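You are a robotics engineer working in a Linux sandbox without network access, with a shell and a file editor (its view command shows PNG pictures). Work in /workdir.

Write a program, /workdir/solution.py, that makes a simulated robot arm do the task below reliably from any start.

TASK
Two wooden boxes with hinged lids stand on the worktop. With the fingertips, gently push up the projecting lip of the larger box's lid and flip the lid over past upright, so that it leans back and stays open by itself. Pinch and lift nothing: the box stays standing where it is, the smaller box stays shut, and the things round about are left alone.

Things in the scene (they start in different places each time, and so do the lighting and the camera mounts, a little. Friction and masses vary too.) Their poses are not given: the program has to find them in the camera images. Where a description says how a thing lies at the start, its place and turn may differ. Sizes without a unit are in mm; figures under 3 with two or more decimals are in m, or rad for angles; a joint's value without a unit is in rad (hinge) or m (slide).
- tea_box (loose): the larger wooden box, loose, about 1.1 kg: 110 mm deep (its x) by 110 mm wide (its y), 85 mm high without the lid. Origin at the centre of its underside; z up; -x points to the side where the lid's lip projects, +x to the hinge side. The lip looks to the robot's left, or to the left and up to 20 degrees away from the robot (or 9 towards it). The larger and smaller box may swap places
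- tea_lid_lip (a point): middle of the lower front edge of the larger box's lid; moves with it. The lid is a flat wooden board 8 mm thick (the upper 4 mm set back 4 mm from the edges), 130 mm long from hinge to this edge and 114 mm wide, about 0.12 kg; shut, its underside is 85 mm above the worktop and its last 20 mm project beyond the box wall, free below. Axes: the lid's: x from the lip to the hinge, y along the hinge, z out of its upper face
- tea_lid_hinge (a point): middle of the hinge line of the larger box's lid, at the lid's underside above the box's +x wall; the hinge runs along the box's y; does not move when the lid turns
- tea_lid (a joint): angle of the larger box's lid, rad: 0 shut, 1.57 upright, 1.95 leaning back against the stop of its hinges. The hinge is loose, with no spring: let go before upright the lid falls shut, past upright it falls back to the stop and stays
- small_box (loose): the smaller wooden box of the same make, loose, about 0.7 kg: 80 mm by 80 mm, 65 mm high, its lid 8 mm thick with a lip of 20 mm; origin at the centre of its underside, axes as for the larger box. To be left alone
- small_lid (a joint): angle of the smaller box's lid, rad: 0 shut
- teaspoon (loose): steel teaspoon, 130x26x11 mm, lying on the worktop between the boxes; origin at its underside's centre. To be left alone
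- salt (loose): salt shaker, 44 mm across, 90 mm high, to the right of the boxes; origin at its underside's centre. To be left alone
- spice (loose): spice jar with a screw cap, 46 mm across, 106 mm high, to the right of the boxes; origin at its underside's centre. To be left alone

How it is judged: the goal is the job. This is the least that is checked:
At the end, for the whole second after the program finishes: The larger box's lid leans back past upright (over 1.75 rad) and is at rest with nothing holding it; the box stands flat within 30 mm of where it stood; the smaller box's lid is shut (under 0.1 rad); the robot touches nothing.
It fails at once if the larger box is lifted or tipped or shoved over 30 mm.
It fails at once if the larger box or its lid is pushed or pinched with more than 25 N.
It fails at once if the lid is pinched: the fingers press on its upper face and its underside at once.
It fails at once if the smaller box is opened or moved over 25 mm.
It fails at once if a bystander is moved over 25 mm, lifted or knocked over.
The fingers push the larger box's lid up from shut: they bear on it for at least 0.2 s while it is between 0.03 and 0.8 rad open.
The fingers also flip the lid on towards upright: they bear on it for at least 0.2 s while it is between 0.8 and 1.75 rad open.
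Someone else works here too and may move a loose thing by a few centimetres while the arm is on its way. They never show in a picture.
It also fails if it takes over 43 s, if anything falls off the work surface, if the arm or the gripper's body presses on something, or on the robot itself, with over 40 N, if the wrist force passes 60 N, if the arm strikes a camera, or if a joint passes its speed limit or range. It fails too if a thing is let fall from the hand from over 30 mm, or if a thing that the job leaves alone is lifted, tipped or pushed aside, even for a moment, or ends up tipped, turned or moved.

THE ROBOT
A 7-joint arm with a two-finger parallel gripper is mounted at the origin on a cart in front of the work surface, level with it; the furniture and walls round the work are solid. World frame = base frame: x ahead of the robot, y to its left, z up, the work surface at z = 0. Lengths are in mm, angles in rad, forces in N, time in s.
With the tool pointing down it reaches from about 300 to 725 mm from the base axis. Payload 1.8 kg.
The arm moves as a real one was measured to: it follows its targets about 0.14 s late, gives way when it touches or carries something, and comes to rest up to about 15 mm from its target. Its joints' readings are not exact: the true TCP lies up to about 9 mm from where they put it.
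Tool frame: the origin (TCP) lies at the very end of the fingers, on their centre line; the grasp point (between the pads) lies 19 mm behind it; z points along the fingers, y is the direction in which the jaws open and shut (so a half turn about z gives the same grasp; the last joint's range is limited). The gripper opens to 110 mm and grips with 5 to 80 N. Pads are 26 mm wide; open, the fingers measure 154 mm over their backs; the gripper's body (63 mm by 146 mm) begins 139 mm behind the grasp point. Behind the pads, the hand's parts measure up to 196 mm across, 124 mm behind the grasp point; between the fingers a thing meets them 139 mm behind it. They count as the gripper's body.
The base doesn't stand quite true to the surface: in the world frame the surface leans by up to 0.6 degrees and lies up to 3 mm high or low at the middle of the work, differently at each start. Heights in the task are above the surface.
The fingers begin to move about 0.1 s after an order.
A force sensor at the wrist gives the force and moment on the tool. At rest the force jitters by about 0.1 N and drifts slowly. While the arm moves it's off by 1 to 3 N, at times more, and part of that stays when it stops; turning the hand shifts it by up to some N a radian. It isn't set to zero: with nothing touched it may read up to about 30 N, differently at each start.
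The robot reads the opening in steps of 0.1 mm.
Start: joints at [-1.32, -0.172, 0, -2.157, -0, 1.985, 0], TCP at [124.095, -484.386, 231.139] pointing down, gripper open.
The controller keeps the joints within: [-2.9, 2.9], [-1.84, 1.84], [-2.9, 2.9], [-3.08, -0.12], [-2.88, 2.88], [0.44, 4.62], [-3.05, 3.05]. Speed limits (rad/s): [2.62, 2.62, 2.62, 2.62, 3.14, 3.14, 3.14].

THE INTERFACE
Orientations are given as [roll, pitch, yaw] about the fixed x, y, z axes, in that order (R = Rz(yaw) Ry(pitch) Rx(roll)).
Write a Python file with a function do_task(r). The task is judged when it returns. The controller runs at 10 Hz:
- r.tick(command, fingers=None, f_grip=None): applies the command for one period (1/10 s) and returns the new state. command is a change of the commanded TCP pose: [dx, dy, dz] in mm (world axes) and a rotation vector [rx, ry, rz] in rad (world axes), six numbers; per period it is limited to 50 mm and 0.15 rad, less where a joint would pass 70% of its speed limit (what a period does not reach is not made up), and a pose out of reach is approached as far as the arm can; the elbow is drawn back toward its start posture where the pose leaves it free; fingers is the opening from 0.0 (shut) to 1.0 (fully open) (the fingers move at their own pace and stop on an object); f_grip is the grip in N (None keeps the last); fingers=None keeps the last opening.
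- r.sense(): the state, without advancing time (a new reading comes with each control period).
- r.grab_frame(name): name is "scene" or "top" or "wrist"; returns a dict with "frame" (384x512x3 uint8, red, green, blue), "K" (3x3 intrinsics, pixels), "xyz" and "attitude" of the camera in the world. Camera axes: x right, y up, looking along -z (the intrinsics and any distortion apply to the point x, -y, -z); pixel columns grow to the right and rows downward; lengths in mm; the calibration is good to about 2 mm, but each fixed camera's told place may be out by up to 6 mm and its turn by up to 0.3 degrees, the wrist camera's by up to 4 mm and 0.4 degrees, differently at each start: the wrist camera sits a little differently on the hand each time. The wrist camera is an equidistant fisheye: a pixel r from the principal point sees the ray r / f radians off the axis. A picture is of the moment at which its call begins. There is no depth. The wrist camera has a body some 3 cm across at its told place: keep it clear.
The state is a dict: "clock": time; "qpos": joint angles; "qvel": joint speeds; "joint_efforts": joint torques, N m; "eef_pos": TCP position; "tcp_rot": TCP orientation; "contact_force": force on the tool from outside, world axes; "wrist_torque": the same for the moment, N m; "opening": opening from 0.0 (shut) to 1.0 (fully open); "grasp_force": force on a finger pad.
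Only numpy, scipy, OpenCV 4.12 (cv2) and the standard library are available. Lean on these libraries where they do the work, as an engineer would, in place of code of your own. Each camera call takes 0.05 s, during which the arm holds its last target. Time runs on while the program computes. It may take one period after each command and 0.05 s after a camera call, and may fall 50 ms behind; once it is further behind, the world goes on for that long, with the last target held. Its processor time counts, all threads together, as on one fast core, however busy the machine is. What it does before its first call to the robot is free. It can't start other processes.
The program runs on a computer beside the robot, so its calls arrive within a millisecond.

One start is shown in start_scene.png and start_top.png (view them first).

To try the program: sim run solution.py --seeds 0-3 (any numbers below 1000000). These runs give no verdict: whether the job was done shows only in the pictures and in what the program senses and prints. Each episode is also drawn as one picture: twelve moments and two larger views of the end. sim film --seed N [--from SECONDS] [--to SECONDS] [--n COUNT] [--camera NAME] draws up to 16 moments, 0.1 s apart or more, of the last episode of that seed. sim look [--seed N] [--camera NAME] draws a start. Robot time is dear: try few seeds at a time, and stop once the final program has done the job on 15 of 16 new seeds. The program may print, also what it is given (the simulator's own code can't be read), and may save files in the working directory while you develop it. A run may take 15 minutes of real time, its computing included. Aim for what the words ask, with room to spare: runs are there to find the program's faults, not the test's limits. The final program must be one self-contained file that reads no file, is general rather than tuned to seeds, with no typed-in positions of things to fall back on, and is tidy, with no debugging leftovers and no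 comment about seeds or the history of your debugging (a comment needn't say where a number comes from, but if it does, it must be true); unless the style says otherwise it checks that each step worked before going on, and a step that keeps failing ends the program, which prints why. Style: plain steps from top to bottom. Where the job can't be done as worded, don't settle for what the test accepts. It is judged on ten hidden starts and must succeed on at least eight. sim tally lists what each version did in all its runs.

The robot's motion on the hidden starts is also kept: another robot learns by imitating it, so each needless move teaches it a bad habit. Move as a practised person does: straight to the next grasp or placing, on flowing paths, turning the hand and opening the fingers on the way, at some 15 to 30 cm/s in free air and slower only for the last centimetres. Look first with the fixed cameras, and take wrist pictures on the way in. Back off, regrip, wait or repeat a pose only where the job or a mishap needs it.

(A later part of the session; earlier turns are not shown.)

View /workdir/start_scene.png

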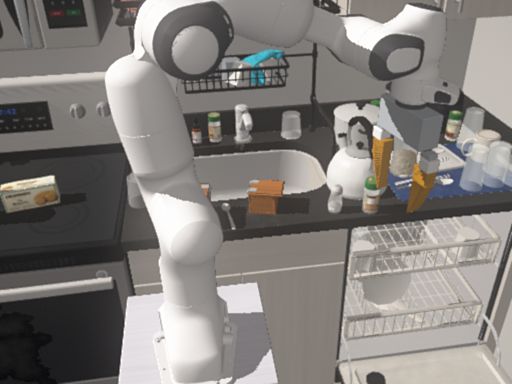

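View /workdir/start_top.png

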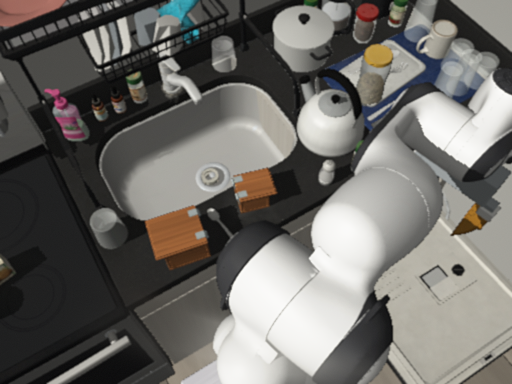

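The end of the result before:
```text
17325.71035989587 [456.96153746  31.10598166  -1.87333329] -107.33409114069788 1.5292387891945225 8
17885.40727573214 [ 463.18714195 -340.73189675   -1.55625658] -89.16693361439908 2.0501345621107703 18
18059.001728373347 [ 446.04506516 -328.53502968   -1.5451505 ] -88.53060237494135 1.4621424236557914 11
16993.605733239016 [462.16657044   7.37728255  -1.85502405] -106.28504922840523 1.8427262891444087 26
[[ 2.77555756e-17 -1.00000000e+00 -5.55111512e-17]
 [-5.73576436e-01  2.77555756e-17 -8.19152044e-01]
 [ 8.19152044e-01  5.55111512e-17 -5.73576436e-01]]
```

```bash
cd /workdir; sim run t1.py --seeds 0-1; ls pics d
```

```text
seed 0: ran (13.2 s)
  peaks (forces smoothed over 0.04 s; joint_speed as a share of its limit): {'wrist_N': 3.9, 'joint_speed': 0.6}
  printed:
    16986.76346568773 [462.14404217   7.34098176  -1.85553795] -106.31449338114444 1.8509207349120516 26
seed 1: ran (13.2 s)
  peaks (forces smoothed over 0.04 s; joint_speed as a share of its limit): {'wrist_N': 1.69, 'joint_speed': 0.33}
  printed:
    18073.097010504454 [ 445.92383047 -328.44855973   -1.5479649 ] -88.69185547546829 1.4979629345116905 10
seed 0 drawn, picture: /workdir/pics/film_6_0.png
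seed 1 drawn, picture: /workdir/pics/film_6_1.png
2 run
d:
p_1799215269358218678.pkl
p_1799215269667807238.pkl
p_1799215269894323596.pkl
p_1799215271683641165.pkl
t_1799215640519077253.pkl
t_1799215644931799520.pkl

pics:
film_6_0.png
film_6_1.png
look_1.png
look_10.png
look_11.png
look_12.png
look_13.png
look_14.png
look_15.png
look_2.png
look_3.png
look_4.png
look_5.png
look_6.png
look_7.png
look_8.png
look_9.png
```

View /workdir/pics/film_6_0.png

View /workdir/pics/film_6_1.png

```bash
cd /workdir; cat > v4.py <<'E'
import cv2,pickle,glob,numpy as np
from scipy.spatial.transform import Rotation as Rot
np.set_printoptions(precision=1,suppress=True,linewidth=200)
for k,f in enumerate(sorted(glob.glob('d/t_*'))):
    D=pickle.load(open(f,'rb'))
    for i,(c,R,s) in enumerate(D['log']):
        print(i,'%.2f'%s['clock'],c,s['eef_pos']-c,np.degrees((Rot.from_euler('xyz',s['tcp_rot'])*Rot.from_rotvec(R).inv()).as_rotvec()),s['contact_force'],s['qpos'] if i%10==0 else '')
    fr=D['frames']; sel=[4,7,9,11,13,15,17,20,24,28,30,33,36,39,41,len(fr)-1]
    ims=[fr[j][1]['frame'][:,:,::-1].copy() for j in sel]
    for im,j in zip(ims,sel): cv2.putText(im,str(fr[j][0]),(5,20),0,.7,(0,255,0),2)
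    cv2.imwrite(f'm{k}.png',np.vstack([np.hstack(ims[i*4:i*4+4]) for i in range(4)]))
E
python3 v4.py
```

View /workdir/m0.png

View /workdir/m1.png

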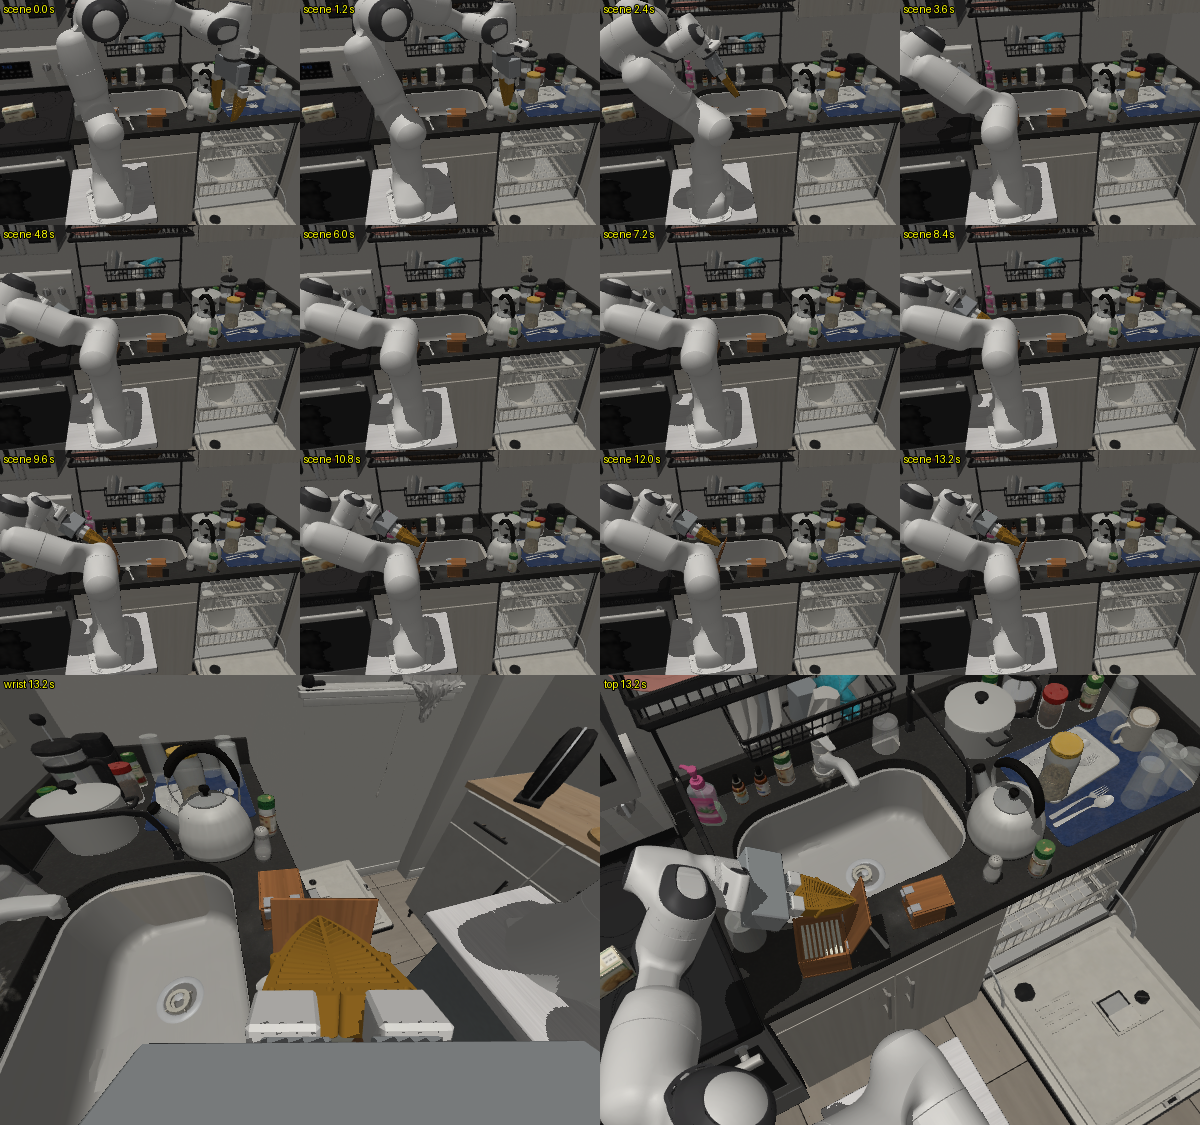

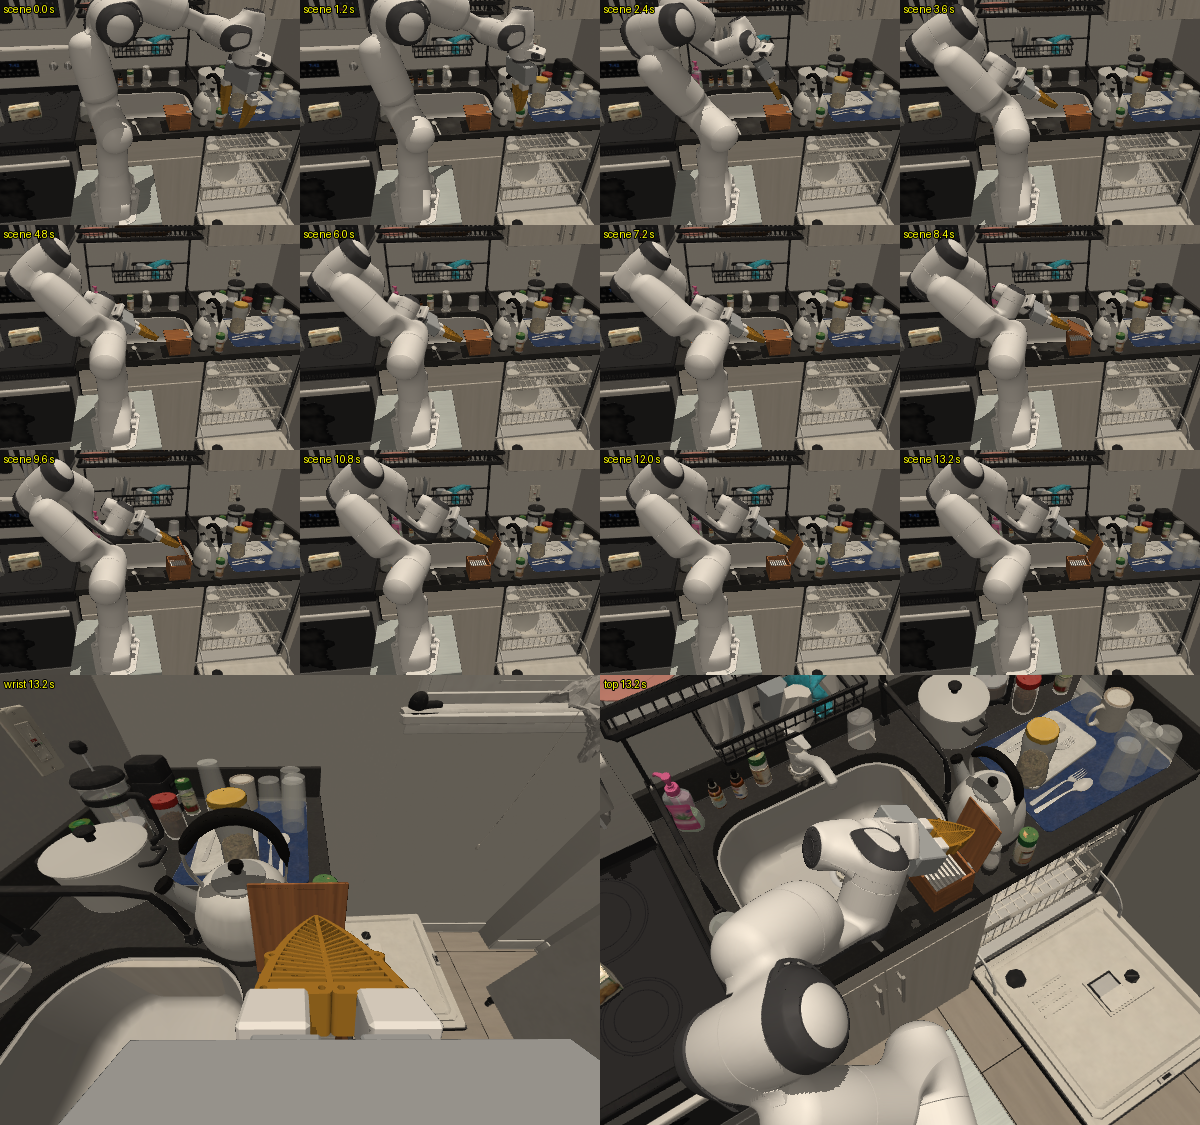

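```text
0 0.15 [ 125.4 -483.8  231.3] [-1.4 -0.4  0. ] [0.1 0.  0. ] [ 0.7 -4.4 -2. ] [-1.3 -0.2  0.  -2.2  0.   2.  -0. ]
1 0.25 [ 129.4 -482.6  231.3] [-5.  -1.6 -0. ] [0.5 0.1 0.2] [ 0.6 -4.4 -2.5] 
2 0.40 [ 135.8 -480.5  231.3] [-8.7 -3.  -0.4] [1.2 0.2 0.6] [ 0.4 -4.5 -1.4] 
3 0.50 [ 144.4 -477.5  231.3] [-12.8  -6.4  -1.4] [1.7 0.3 0.9] [-0.1 -3.8 -1.2] 
4 0.65 [ 154.9 -473.5  231.3] [-12.2  -9.4  -3.8] [2.1 0.4 1. ] [ 0.4 -4.5 -3. ] 
5 0.75 [ 167.2 -468.3  231.3] [-15.1 -12.9  -4.6] [2.6 0.5 1.1] [ 0.4 -4.3 -3.8] 
6 0.90 [ 180.9 -462.   231.3] [-12.5 -13.2  -4.7] [2.7 0.4 1.2] [ 0.3 -4.3 -2.1] 
7 1.00 [ 195.8 -454.3  231.2] [-15.7 -16.3  -4.1] [3.2 0.4 1.2] [ 0.1 -5.3 -0.7] 
8 1.15 [ 211.7 -445.4  231.1] [-12.  -15.2  -3.6] [3.2 0.3 1.2] [-0.9 -5.1 -3.3] 
9 1.25 [ 228.3 -435.2  230.9] [-14.8 -18.4  -3.3] [3.8 0.1 1.2] [ 0.  -4.8 -1.6] 
10 1.40 [ 245.4 -423.7  230.4] [-10.  -16.1  -3.4] [ 3.8 -0.   1.3] [ 1.3 -3.8 -2.3] [-1.2 -0.3  0.2 -2.4 -0.   2.2  0.3]
11 1.50 [ 262.6 -411.   229.7] [-13.4 -20.   -3. ] [4.4 0.1 1.3] [-0.1 -5.1 -2.1] 
12 1.65 [ 279.8 -397.4  228.7] [ -9.1 -17.   -3.3] [4.2 0.2 1.3] [-0.4 -2.6 -2.3] 
13 1.75 [ 296.8 -382.8  227.3] [-12.4 -20.9  -2.5] [4.7 0.3 1.3] [-0.5 -4.4 -2.3] 
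14 1.90 [ 313.3 -367.7  225.4] [ -8.  -16.7  -2.8] [4.5 0.4 1.3] [ 0.8 -3.6 -0.4] 
15 2.00 [ 329.2 -352.2  222.8] [-10.9 -20.2  -1.6] [4.9 0.5 1.4] [ 0.  -4.5 -2.3] 
16 2.15 [ 344.4 -336.6  219.7] [ -6.7 -15.2  -2. ] [4.6 0.6 1.3] [ 0.9 -2.4 -2.2] 
17 2.25 [ 358.6 -321.2  215.8] [ -9.4 -18.2  -0.4] [5.1 0.7 1.3] [ 1.9 -4.2 -2.2] 
18 2.40 [ 371.7 -306.2  211.1] [ -5.7 -12.7  -1. ] [4.7 0.7 1.2] [ 0.9 -4.9 -0.1] 
19 2.50 [ 383.8 -292.   205.6] [ -7.7 -14.6   1.1] [5.1 0.8 1.3] [ 1.2 -3.9 -1. ] 
20 2.65 [ 394.6 -278.8  199.3] [-3.9 -6.7 -0. ] [4.8 0.8 1.3] [ 1.  -3.7 -0.6] [-1.1 -0.6  0.7 -2.7 -0.2  2.5  1.2]
21 2.75 [ 404.3 -266.8  192.2] [-5.2 -6.   2.2] [5.3 0.8 1.4] [ 0.2 -4.7  0.6] 
22 2.90 [ 412.7 -256.1  184.3] [-3.   1.4  1.1] [4.9 0.8 1.3] [ 0.1 -3.2 -1.2] 
23 3.00 [ 419.9 -247.   175.8] [-5.7  0.3  3.2] [5.1 0.8 1.3] [-0.5 -4.4 -1.2] 
24 3.15 [ 425.9 -239.4  166.6] [-7.4  3.6  0. ] [4.5 0.9 1.1] [ 0.7 -3.6 -0.9] 
25 3.25 [ 430.8 -233.4  157.1] [-9.2  2.7  2.5] [4.7 0.9 1.1] [ 0.8 -3.  -2.3] 
26 3.40 [ 434.7 -228.9  147.3] [-7.4  5.9  0.6] [4.3 0.8 1.1] [ 0.8 -4.2 -1.3] 
27 3.50 [ 437.7 -225.8  137.4] [-6.9  6.5  3. ] [4.7 0.7 1.1] [-0.2 -3.6 -1.6] 
28 3.65 [ 440.  -223.9  127.8] [-5.5  9.1  0.6] [4.5 0.6 0.9] [ 0.6 -3.5 -2.8] 
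29 3.75 [ 441.5 -223.   118.6] [-5.9  9.7  2.6] [3.8 0.5 0.6] [ 2.1 -3.3 -1.7] 
30 3.90 [ 442.5 -223.   110.2] [-6.5  9.8  1.8] [2.3 0.6 0.2] [-0.2 -3.3 -2.1] [-1.5 -0.6  1.6 -2.6 -0.5  2.5  2. ]
31 4.00 [ 443.1 -223.4  102.7] [-6.3  9.4  3.8] [1.8 0.7 0.2] [ 0.3 -3.2 -2.1] 
32 4.15 [ 443.4 -224.1   96.5] [-6.   8.   2.1] [1.5 0.7 0.2] [ 0.9 -4.  -1.3] 
33 4.25 [ 443.5 -224.9   91.8] [-5.8  7.4  2.3] [1.5 0.7 0.2] [ 0.6 -4.3 -1.9] 
34 4.40 [ 443.6 -225.4   88.8] [-5.6  6.4 -0.3] [1.4 0.8 0.2] [ 0.3 -3.6 -1.1] 
35 4.50 [ 443.6 -225.6   87.8] [-5.4  5.8 -1.4] [1.3 0.8 0.2] [ 0.7 -3.4 -1.2] 
36 4.65 [ 443.6 -225.6   87.8] [-5.   4.9 -2.7] [1.1 0.9 0.3] [ 0.8 -4.1 -1.5] 
37 4.75 [ 443.6 -225.6   87.8] [-4.8  4.7 -2.6] [1.1 0.9 0.4] [ 0.7 -3.4 -1.5] 
38 4.90 [ 443.6 -225.6   87.8] [-4.4  4.5 -2.3] [1.  0.9 0.4] [ 0.4 -3.6 -1.3] 
39 5.00 [ 443.6 -225.6   87.8] [-4.2  4.5 -2.2] [1.  0.8 0.4] [ 0.4 -3.9 -1.4] 
40 5.15 [ 443.6 -225.6   87.8] [-4.   4.4 -2.1] [0.9 0.8 0.5] [ 0.6 -3.7 -1.3] [-1.7 -0.7  1.7 -2.6 -0.5  2.6  2.1]
41 5.25 [ 443.6 -225.6   87.8] [-3.9  4.3 -2. ] [0.9 0.8 0.5] [ 0.4 -3.5 -1.8] 
42 5.40 [ 443.7 -230.2   84.6] [-3.5  8.6  1.2] [0.9 0.8 0.6] [ 0.3 -3.6 -1.5] 
43 5.50 [ 443.8 -234.8   81.4] [-2.7 11.9  2.9] [0.9 0.7 0.6] [ 0.4 -3.6 -1.3] 
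44 5.65 [ 443.9 -239.4   78.1] [-2.5 11.2  2.6] [1.  0.6 0.6] [ 1.  -3.5 -2.2] 
45 5.75 [ 444.  -244.    74.9] [-2.5 11.7  3.3] [1.  0.6 0.5] [ 0.7 -2.3 -1.8] 
46 5.90 [ 444.1 -248.6   71.7] [-2.8 10.1  2.7] [1.  0.6 0.5] [ 0.1 -3.3 -1.7] 
47 6.00 [ 444.2 -253.3   68.5] [-2.8 11.1  3.4] [1.  0.6 0.5] [-0.3 -4.3 -1.2] 
48 6.15 [ 444.3 -257.9   65.2] [-3.1 10.2  2.8] [0.9 0.6 0.5] [ 0.7 -3.3 -1.7] 
49 6.25 [ 444.4 -262.5   62. ] [-3.3 11.3  3.5] [0.9 0.6 0.5] [ 0.6 -2.7 -0.9] 
50 6.40 [ 444.4 -262.5   62. ] [-3.9  5.8 -0.1] [0.9 0.7 0.5] [ 0.6 -3.3 -1.5] [-1.8 -0.8  1.8 -2.6 -0.5  2.7  2.1]
51 6.50 [ 444.4 -262.5   62. ] [-4.4  3.6 -0.7] [0.7 0.7 0.4] [ 0.8 -4.2 -2. ] 
52 6.65 [ 444.4 -262.5   62. ] [-4.   3.3 -0.7] [0.6 0.7 0.4] [ 0.6 -3.6 -1.6] 
53 6.75 [ 444.4 -262.5   62. ] [-3.5  3.7 -0.8] [0.7 0.6 0.4] [ 0.8 -3.4 -1.5] 
54 6.90 [ 444.4 -262.5   66. ] [-3.2  3.9 -4.9] [0.7 0.6 0.4] [ 0.5 -3.5 -1.8] 
55 7.00 [ 444.4 -262.5   70. ] [-2.8  3.9 -8.5] [0.7 0.5 0.4] [ 0.4 -3.4 -1.9] 
56 7.15 [ 444.4 -262.5   74. ] [ -1.5   2.2 -10.1] [0.6 0.2 0.2] [ 0.3 -2.7 -1.7] 
57 7.25 [ 444.4 -262.5   78. ] [ -0.6   0.5 -11.5] [ 0.6 -0.1  0.1] [ 0.4 -3.9 -2.2] 
58 7.40 [ 444.4 -262.5   78. ] [ 1.3 -0.8 -7.1] [ 0.4 -0.4  0.1] [ 0.3 -3.9 -1.9] 
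59 7.55 [ 444.4 -263.4   86.8] [  2.2   0.5 -14.1] [ 0.4 -0.5  0.2] [-0.3 -3.3 -3.1] 
60 7.65 [ 444.5 -264.8   95.3] [  3.    0.7 -17.2] [ 0.  -0.5  0.3] [-0.3 -3.5 -2.7] [-1.8 -0.8  1.8 -2.6 -0.5  2.7  2.1]
61 7.80 [ 444.5 -266.8  103.6] [  5.2  -0.4 -12.4] [-0.6 -0.7  0.4] [-0.6 -3.3 -1. ] 
62 7.90 [ 444.6 -269.4  111.4] [  6.1  -0.5 -11.5] [-1.1 -0.7  0.4] [-0.2 -3.  -2. ] 
63 8.05 [ 444.6 -272.4  118.9] [ 7.2 -1.7 -6.6] [-1.6 -0.9  0.3] [-0.5 -2.2 -2.9] 
64 8.15 [ 444.7 -275.9  126. ] [ 7.4 -1.1 -6.6] [-1.8 -0.9  0.3] [ 0.8 -4.  -2.2] 
65 8.30 [ 444.8 -279.8  132.7] [ 7.5 -1.4 -3.8] [-1.8 -1.   0.1] [-0.1 -2.8 -1.6] 
66 8.40 [ 444.9 -284.   138.9] [ 7.4  0.1 -4.6] [-1.7 -1.1  0.1] [ 1.3 -3.5 -2. ] 
67 8.55 [ 445.  -288.6  144.7] [ 7.1  0.4 -2.9] [-1.6 -1.1 -0. ] [ 0.5 -2.8 -2.3] 
68 8.65 [ 445.1 -293.5  149.9] [ 6.9  2.1 -3.7] [-1.5 -1.1 -0. ] [ 0.4 -2.9 -2.3] 
69 8.80 [ 445.2 -298.7  154.6] [ 6.   1.7 -2.1] [-1.5 -1.1 -0.1] [ 0.9 -3.4 -2.2] 
70 8.90 [ 445.4 -304.1  159.1] [ 5.   3.1 -2.9] [-1.5 -1.1 -0.2] [ 0.4 -3.5 -2.9] [-1.7 -0.7  1.5 -2.6 -0.5  2.6  1.9]
71 9.05 [ 445.5 -309.7  164.1] [ 3.   2.5 -2.5] [-1.5 -1.  -0.3] [ 1.4 -3.3 -2.5] 
72 9.15 [ 445.6 -315.6  168.6] [ 1.6  4.3 -3.5] [-1.6 -0.8 -0.4] [ 0.9 -3.  -1.5] 
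73 9.30 [ 445.8 -321.9  172.7] [-0.7  4.2 -2.4] [-1.6 -0.7 -0.5] [ 1.2 -2.8 -1.9] 
74 9.40 [ 445.9 -328.4  176.4] [-2.   6.8 -2.8] [-1.6 -0.6 -0.6] [ 0.4 -3.  -2.8] 
75 9.55 [ 446.1 -335.1  179.7] [-3.6  8.1 -1.2] [-1.6 -0.5 -0.6] [ 0.9 -2.7 -1.7] 
76 9.65 [ 446.2 -342.1  182.5] [-4.1 11.3 -1.4] [-1.7 -0.5 -0.6] [ 0.8 -3.5 -2.1] 
77 9.80 [ 446.4 -349.2  184.8] [-4.4 10.9 -0.3] [-1.7 -0.4 -0.6] [ 0.6 -3.7 -0.5] 
78 9.90 [ 446.6 -356.4  186.6] [-4.5 12.5 -0.1] [-1.7 -0.4 -0.6] [ 0.5 -3.4 -1.8] 
79 10.05 [ 446.7 -363.8  187.9] [-4.8 10.7  1. ] [-1.7 -0.4 -0.7] [ 1.6 -2.9 -0.8] 
80 10.15 [ 446.9 -371.2  188.7] [-4.9 12.1  1.6] [-1.7 -0.4 -0.7] [ 0.8 -3.4 -0.7] [-1.8 -0.7  1.4 -2.5 -0.6  2.7  1.9]
81 10.30 [ 447.1 -378.7  189. ] [-5.6 10.   3.1] [-1.7 -0.4 -0.7] [ 1.8 -4.2 -1.4] 
82 10.40 [ 447.2 -386.2  188.8] [-6.  11.4  4.1] [-1.6 -0.4 -0.7] [ 0.9 -3.3 -1.8] 
83 10.55 [ 447.4 -393.6  188.1] [-6.6  9.6  4.6] [-1.6 -0.4 -0.8] [ 0.5 -4.3 -2.1] 
84 10.65 [ 447.4 -393.6  188.1] [-6.6  4.3  3.9] [-1.5 -0.4 -0.8] [ 0.7 -4.1 -2. ] 
85 10.75 [ 447.4 -393.6  188.1] [-6.9  1.   3.5] [-1.5 -0.3 -0.9] [ 0.7 -3.8 -2. ] 
86 10.90 [ 447.4 -393.6  188.1] [-6.4  0.3  3.4] [-1.5 -0.3 -0.9] [ 0.7 -3.5 -1.2] 
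87 11.00 [ 447.4 -393.6  188.1] [-5.6  0.8  3.2] [-1.5 -0.3 -0.8] [ 0.6 -3.9 -1.6] 
88 11.15 [ 447.4 -393.6  188.1] [-5.1  1.2  3.1] [-1.5 -0.3 -0.7] [ 0.6 -3.5 -2. ] 
89 11.25 [ 447.4 -393.6  188.1] [-5.1  1.2  3.1] [-1.5 -0.3 -0.7] [ 0.6 -3.5 -1.7] 
90 11.40 [ 447.4 -393.6  188.1] [-5.1  1.2  3.1] [-1.5 -0.3 -0.7] [ 0.7 -3.5 -1.6] [-1.9 -0.7  1.5 -2.5 -0.7  2.7  1.8]
91 11.50 [ 447.4 -393.6  188.1] [-5.1  1.2  3.1] [-1.5 -0.3 -0.7] [ 0.6 -3.5 -1.8] 
92 11.65 [ 447.4 -393.6  188.1] [-5.1  1.2  3.1] [-1.5 -0.3 -0.7] [ 0.7 -3.6 -1.8] 
93 11.75 [ 447.4 -393.6  188.1] [-5.1  1.2  3.1] [-1.5 -0.3 -0.7] [ 0.7 -3.4 -1.7] 
0 0.15 [ 125.4 -483.8  231.3] [-1.4 -0.4 -0. ] [ 0.1 -0.   0.1] [ 2.4  4.6 -7.7] [-1.3 -0.2  0.  -2.2 -0.   2.  -0. ]
1 0.25 [ 129.4 -482.5  231.3] [-5.  -1.6 -0. ] [ 0.5 -0.   0.3] [ 2.1  4.4 -7.7] 
2 0.40 [ 135.8 -480.1  231.3] [-8.6 -3.2 -0.4] [1.2 0.  0.9] [ 1.4  4.6 -7.1] 
3 0.50 [ 144.5 -476.4  231.3] [-12.4  -7.2  -1.5] [1.8 0.  1.2] [ 1.5  4.3 -7.1] 
4 0.65 [ 155.3 -470.8  231.3] [-11.1 -10.7  -3.9] [ 2.2 -0.   1.3] [ 1.6  5.2 -7.6] 
5 0.75 [ 168.  -463.1  231.3] [-13.6 -15.5  -4.8] [ 2.8 -0.2  1.5] [ 0.1  3.  -7. ] 
6 0.90 [ 182.4 -452.9  231.3] [-10.3 -16.6  -4.8] [ 3.  -0.3  1.5] [ 1.4  3.5 -8.1] 
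7 1.00 [ 198.3 -439.9  231.2] [-13.3 -22.   -4.3] [ 3.6 -0.5  1.7] [ 1.9  4.  -8.5] 
8 1.15 [ 215.4 -423.7  231.1] [ -9.8 -22.   -3.7] [ 3.7 -0.5  1.7] [ 2.8  4.3 -7.8] 
9 1.25 [ 233.5 -404.3  230.9] [-13.7 -28.9  -3.3] [ 4.3 -0.5  1.9] [ 1.1  3.7 -7.6] 
10 1.40 [ 252.5 -381.7  230.4] [ -9.3 -27.1  -3.3] [ 4.3 -0.4  1.9] [ 2.2  5.8 -8.5] [-1.2 -0.4  0.2 -2.4 -0.   2.2  0.4]
11 1.50 [ 271.9 -355.9  229.7] [-13.1 -34.5  -3. ] [ 5.  -0.4  2.1] [ 2.1  4.6 -7.8] 
12 1.65 [ 291.6 -327.2  228.7] [ -8.1 -30.   -3. ] [ 4.9 -0.2  2.1] [ 2.6  5.1 -6.2] 
13 1.75 [ 311.3 -295.9  227.3] [-12.4 -37.4  -2.4] [ 5.5 -0.1  2.2] [ 1.6  4.3 -8.1] 
14 1.90 [ 330.8 -262.5  225.4] [ -7.3 -31.4  -2.2] [ 5.  -0.   2.2] [ 3.1  3.9 -7.8] 
15 2.00 [ 349.9 -227.6  222.8] [-10.8 -40.   -1.3] [ 5.4 -0.2  2.4] [ 2.2  2.7 -7.1] 
16 2.15 [ 368.3 -191.8  219.7] [ -7.5 -31.8  -2.3] [ 4.8 -0.2  2.4] [ 1.9  5.3 -8.2] 
17 2.25 [ 385.7 -155.8  215.8] [-15.  -40.2  -2.9] [ 5.1 -0.2  2.4] [ 2.9  3.2 -6.5] 
18 2.40 [ 402.1 -120.2  211.1] [-16.7 -34.1  -2.2] [ 3.8 -0.1  2.2] [ 2.7  4.1 -9.5] 
19 2.50 [417.2 -85.8 205.6] [-23.7 -43.3   3.4] [ 3.3 -0.2  2.3] [ 1.2  2.8 -8.1] 
20 2.65 [431.  -53.1 199.3] [-23.  -33.8   6.3] [ 1.6 -0.3  2.6] [ 2.9  4.6 -7.3] [-1.  -0.6  1.1 -2.4 -0.1  2.   1.7]
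21 2.75 [443.3 -22.9 192.2] [-26.9 -40.5   8.7] [ 1.2 -0.2  2.8] [ 3.2  6.  -9.5] 
22 2.90 [454.1   4.6 184.3] [-23.2 -35.4   4.6] [ 1.4 -0.   2.9] [ 3.   3.7 -8. ] 
23 3.00 [463.3  28.9 175.8] [-23.  -42.    7.4] [ 2.8 -0.   3. ] [ 1.5  0.6 -7.4] 
24 3.15 [471.   49.7 166.6] [-15.7 -34.1  10.1] [ 4.2 -0.2  3.1] [ 3.5  4.1 -8.9] 
25 3.25 [477.3  66.9 157.1] [-16.5 -32.2  15.5] [ 6.  -0.3  2.9] [ 2.9  3.1 -7.3] 
26 3.40 [482.1  80.6 147.3] [-13.8 -22.1  17.7] [ 6.1 -0.3  2.7] [ 2.3  3.4 -6.9] 
27 3.50 [485.8  91.1 137.4] [-14.7 -21.   19.6] [ 6.1 -0.2  2.7] [ 3.5  4.6 -8.9] 
28 3.65 [488.3  98.4 127.8] [-12.1 -16.6  15.2] [4.6 0.  2.6] [ 2.1  4.3 -9.1] 
29 3.75 [490.  103.2 118.6] [-11.3 -16.8  14.8] [3.3 0.2 2.2] [ 2.7  4.3 -8.8] 
30 3.90 [490.9 105.9 110.2] [ -7.2 -15.9  10.1] [1.4 0.2 1.8] [ 3.2  3.7 -9.8] [-1.7 -1.   2.  -1.7  0.1  1.6  2.1]
31 4.00 [491.3 107.  102.7] [ -5.4 -15.7  10. ] [0.9 0.1 1.6] [ 2.1  4.5 -8.8] 
32 4.15 [491.3 107.1  96.5] [ -4.4 -14.4   7.6] [ 0.6 -0.   1.4] [ 3.   3.4 -8.7] 
33 4.25 [491.2 106.7  91.8] [ -5.1 -13.    7.5] [0.7 0.  1.2] [ 3.   3.3 -8. ] 
34 4.40 [491.1 106.2  88.8] [ -6.5 -12.    5. ] [0.8 0.  0.9] [ 2.1  4.2 -8.4] 
35 4.50 [491.  106.1  87.8] [ -6.9 -11.9   3.4] [ 0.8 -0.   0.6] [ 2.8  4.  -8.7] 
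36 4.65 [491.  106.1  87.8] [ -6.5 -12.7   1.3] [ 0.8 -0.3  0.3] [ 2.9  4.  -8.6] 
37 4.75 [491.  106.1  87.8] [ -5.7 -12.9   0.5] [ 0.9 -0.4  0.2] [ 2.5  3.5 -8. ] 
38 4.90 [491.  106.1  87.8] [ -4.3 -13.2   0.1] [ 1.  -0.4  0.2] [ 2.9  3.8 -8.4] 
39 5.00 [491.  106.1  87.8] [ -3.5 -13.2  -0.3] [ 1.1 -0.5  0.1] [ 2.8  3.8 -8.4] 
40 5.15 [491.  106.1  87.8] [ -2.3 -13.5  -0.7] [ 1.2 -0.5  0.1] [ 2.2  3.7 -8.8] [-1.7 -1.1  2.  -1.6  0.2  1.6  2.1]
41 5.25 [491.  106.1  87.8] [ -1.9 -13.5  -1. ] [ 1.3 -0.5  0.2] [ 2.5  3.3 -8.3] 
42 5.40 [489.7 101.6  84.6] [-0.4 -9.2  2. ] [ 1.3 -0.5  0.2] [ 2.3  4.3 -8.6] 
43 5.50 [488.5  97.2  81.4] [ 0.8 -5.3  4.1] [ 1.3 -0.5  0.2] [ 2.1  3.7 -8.3] 
44 5.65 [487.2  92.8  78.1] [ 1.3 -3.6  5. ] [ 1.  -0.2  0. ] [ 2.4  4.5 -7.7] 
45 5.75 [485.9  88.4  74.9] [ 2.5 -0.9  6.2] [ 1.  -0.2  0. ] [ 3.5  6.5 -6.8] 
46 5.90 [484.6  84.   71.7] [2.6 0.3 4.6] [ 1.1 -0.2  0.1] [ 3.1  4.  -8.1] 
47 6.00 [483.3  79.5  68.5] [2.6 0.5 4.6] [ 1.1 -0.2  0. ] [ 3.8  5.4 -8.1] 
48 6.15 [482.   75.1  65.2] [ 2.2 -1.4  3.2] [ 1.  -0.1 -0. ] [ 2.9  4.9 -8.6] 
49 6.25 [480.7  70.7  62. ] [ 2.6 -0.5  3.7] [ 1.1 -0.1 -0.1] [ 2.4  4.7 -8.5] 
50 6.40 [480.7  70.7  62. ] [ 2.3 -2.8  2. ] [ 1.1 -0.2  0.1] [ 3.5  7.2 -7.1] [-1.7 -1.2  2.  -1.7  0.3  1.7  2. ]
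51 6.50 [480.7  70.7  62. ] [ 2.3 -2.4  2.3] [ 1.1 -0.3  0.2] [ 3.5  6.3 -7.8] 
52 6.65 [480.7  70.7  62. ] [ 2.3 -2.6  2.1] [ 1.2 -0.4  0.3] [ 3.6  6.7 -7.6] 
53 6.75 [480.7  70.7  62. ] [ 2.3 -2.5  2.2] [ 1.2 -0.4  0.3] [ 3.7  6.7 -7.3] 
54 6.90 [480.7  70.7  66. ] [ 2.4 -2.5 -1.7] [ 1.2 -0.4  0.3] [ 3.1  6.6 -7.8] 
55 7.00 [480.7  70.7  70. ] [ 2.5 -2.5 -5.1] [ 1.3 -0.4  0.3] [ 3.   6.7 -9.5] 
56 7.15 [480.7  70.7  74. ] [ 2.8 -2.5 -7.6] [ 1.4 -0.5  0.3] [  2.9   6.8 -10. ] 
57 7.25 [480.7  70.7  78. ] [ 3.4 -2.6 -9.8] [ 1.4 -0.6  0.4] [  2.5   6.7 -10.9] 
58 7.40 [480.7  70.7  78. ] [ 4.7 -3.  -6.2] [ 1.4 -0.7  0.5] [ 2.6  6.3 -9.4] 
59 7.55 [480.4  69.8  86.8] [  5.4  -2.4 -13.1] [ 1.4 -0.8  0.6] [  3.2   6.7 -10.9] 
60 7.65 [480.   68.4  95.3] [  6.3  -1.4 -18.1] [ 1.4 -0.9  0.6] [  2.5   6.5 -11.5] [-1.7 -1.2  1.9 -1.7  0.3  1.7  2. ]
61 7.80 [479.5  66.5 103.6] [  7.   -1.9 -15.8] [ 1.2 -0.9  0.5] [ 3.1  5.5 -8.9] 
62 7.90 [478.7  64.1 111.4] [  7.6  -2.6 -16. ] [ 1.1 -1.   0.3] [ 2.7  5.5 -8.3] 
63 8.05 [477.9  61.2 118.9] [  8.6  -4.6 -13. ] [ 0.8 -1.1  0.2] [ 2.5  5.  -9.5] 
64 8.15 [476.9  57.8 126. ] [  9.5  -4.4 -13.8] [ 0.5 -1.1  0.3] [ 1.9  4.  -9.1] 
65 8.30 [475.8  54.1 132.7] [  9.7  -5.1 -11.6] [ 0.2 -1.2  0.3] [ 3.2  4.1 -8.9] 
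66 8.40 [474.6  50.  138.9] [ 10.1  -4.1 -12.1] [ 0.1 -1.2  0.3] [ 2.7  4.1 -8.3] 
67 8.55 [473.3  45.6 144.7] [ 9.6 -4.6 -9.3] [ 0.  -1.1  0.2] [ 3.2  3.9 -9.2] 
68 8.65 [472.   40.9 149.9] [ 9.6 -3.5 -9.3] [-0.  -1.1  0.1] [ 3.1  2.7 -9.9] 
69 8.80 [470.5  35.9 154.6] [ 8.3 -4.  -6.8] [-0.  -1.  -0.1] [ 3.6  4.4 -9.2] 
70 8.90 [469.   30.7 159.1] [ 7.9 -2.6 -6.9] [-0.1 -0.9 -0.2] [ 3.   3.7 -9.2] [-1.6 -1.1  1.8 -1.8  0.2  1.6  1.9]
71 9.05 [467.4  25.3 164.1] [ 7.1 -3.4 -5.8] [-0.1 -0.8 -0.3] [ 2.4  3.5 -8.7] 
72 9.15 [465.7  19.6 168.6] [ 7.4 -2.2 -6.4] [-0.2 -0.8 -0.3] [ 3.4  4.2 -8.8] 
73 9.30 [464.   13.6 172.7] [ 6.8 -3.2 -4.6] [-0.2 -0.8 -0.4] [ 2.8  3.8 -9.3] 
74 9.40 [462.2   7.4 176.4] [ 7.2 -1.8 -4.6] [-0.3 -0.8 -0.4] [ 2.1  4.1 -8.1] 
75 9.55 [460.3   0.9 179.7] [ 6.6 -2.9 -2.8] [-0.3 -0.8 -0.4] [ 3.1  4.2 -9.1] 
76 9.65 [458.3  -5.7 182.5] [ 7.1 -1.5 -2.6] [-0.4 -0.8 -0.4] [ 3.5  3.5 -8.4] 
77 9.80 [456.3 -12.6 184.8] [ 6.5 -2.9 -1. ] [-0.4 -0.8 -0.5] [ 2.8  4.3 -8.5] 
78 9.90 [454.3 -19.5 186.6] [ 7.  -1.5 -0.6] [-0.4 -0.8 -0.5] [ 2.1  4.7 -9. ] 
79 10.05 [452.2 -26.6 187.9] [ 6.3 -3.1  0.8] [-0.5 -0.8 -0.5] [ 2.7  4.9 -8.9] 
80 10.15 [450.1 -33.7 188.7] [ 6.8 -1.8  1.4] [-0.5 -0.8 -0.5] [ 2.9  5.1 -9.2] [-1.5 -1.   1.7 -2.   0.1  1.7  1.8]
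81 10.30 [448.  -40.9 189. ] [ 6.1 -3.5  2.6] [-0.5 -0.8 -0.6] [ 2.9  3.6 -8. ] 
82 10.40 [445.9 -48.1 188.8] [ 6.5 -2.2  3.4] [-0.6 -0.8 -0.5] [ 2.4  4.6 -8.2] 
83 10.55 [443.8 -55.2 188.1] [ 5.7 -3.9  4.1] [-0.6 -0.8 -0.6] [ 3.2  3.9 -8. ] 
84 10.65 [443.8 -55.2 188.1] [ 4.  -9.2  3.8] [-0.6 -0.8 -0.6] [ 3.2  3.  -7.8] 
85 10.75 [443.8 -55.2 188.1] [  2.4 -12.3   3.3] [-0.6 -0.6 -0.6] [ 2.4  3.1 -8.2] 
86 10.90 [443.8 -55.2 188.1] [  1.5 -13.    3.3] [-0.4 -0.4 -0.5] [ 3.   3.8 -8.4] 
87 11.00 [443.8 -55.2 188.1] [  1.6 -12.5   3.8] [-0.4 -0.3 -0.3] [ 3.1  4.  -8.8] 
88 11.15 [443.8 -55.2 188.1] [  1.8 -12.2   4.5] [-0.3 -0.2 -0.2] [ 2.5  4.  -8.9] 
89 11.25 [443.8 -55.2 188.1] [  1.8 -12.4   5. ] [-0.3 -0.2 -0.1] [ 2.7  4.  -8.6] 
90 11.40 [443.8 -55.2 188.1] [  1.6 -12.8   5.5] [-0.3 -0.1 -0. ] [ 2.6  3.7 -8.5] [-1.5 -1.   1.7 -2.1  0.1  1.8  1.8]
91 11.50 [443.8 -55.2 188.1] [  1.6 -13.    5.9] [-0.3  0.   0. ] [ 2.6  3.9 -9.2] 
92 11.65 [443.8 -55.2 188.1] [  1.5 -13.2   6.1] [-0.2  0.2  0.1] [ 2.8  4.1 -8.3] 
93 11.75 [443.8 -55.2 188.1] [  1.4 -13.2   6.2] [-0.2  0.3  0.2] [ 2.9  3.6 -8.5]
```

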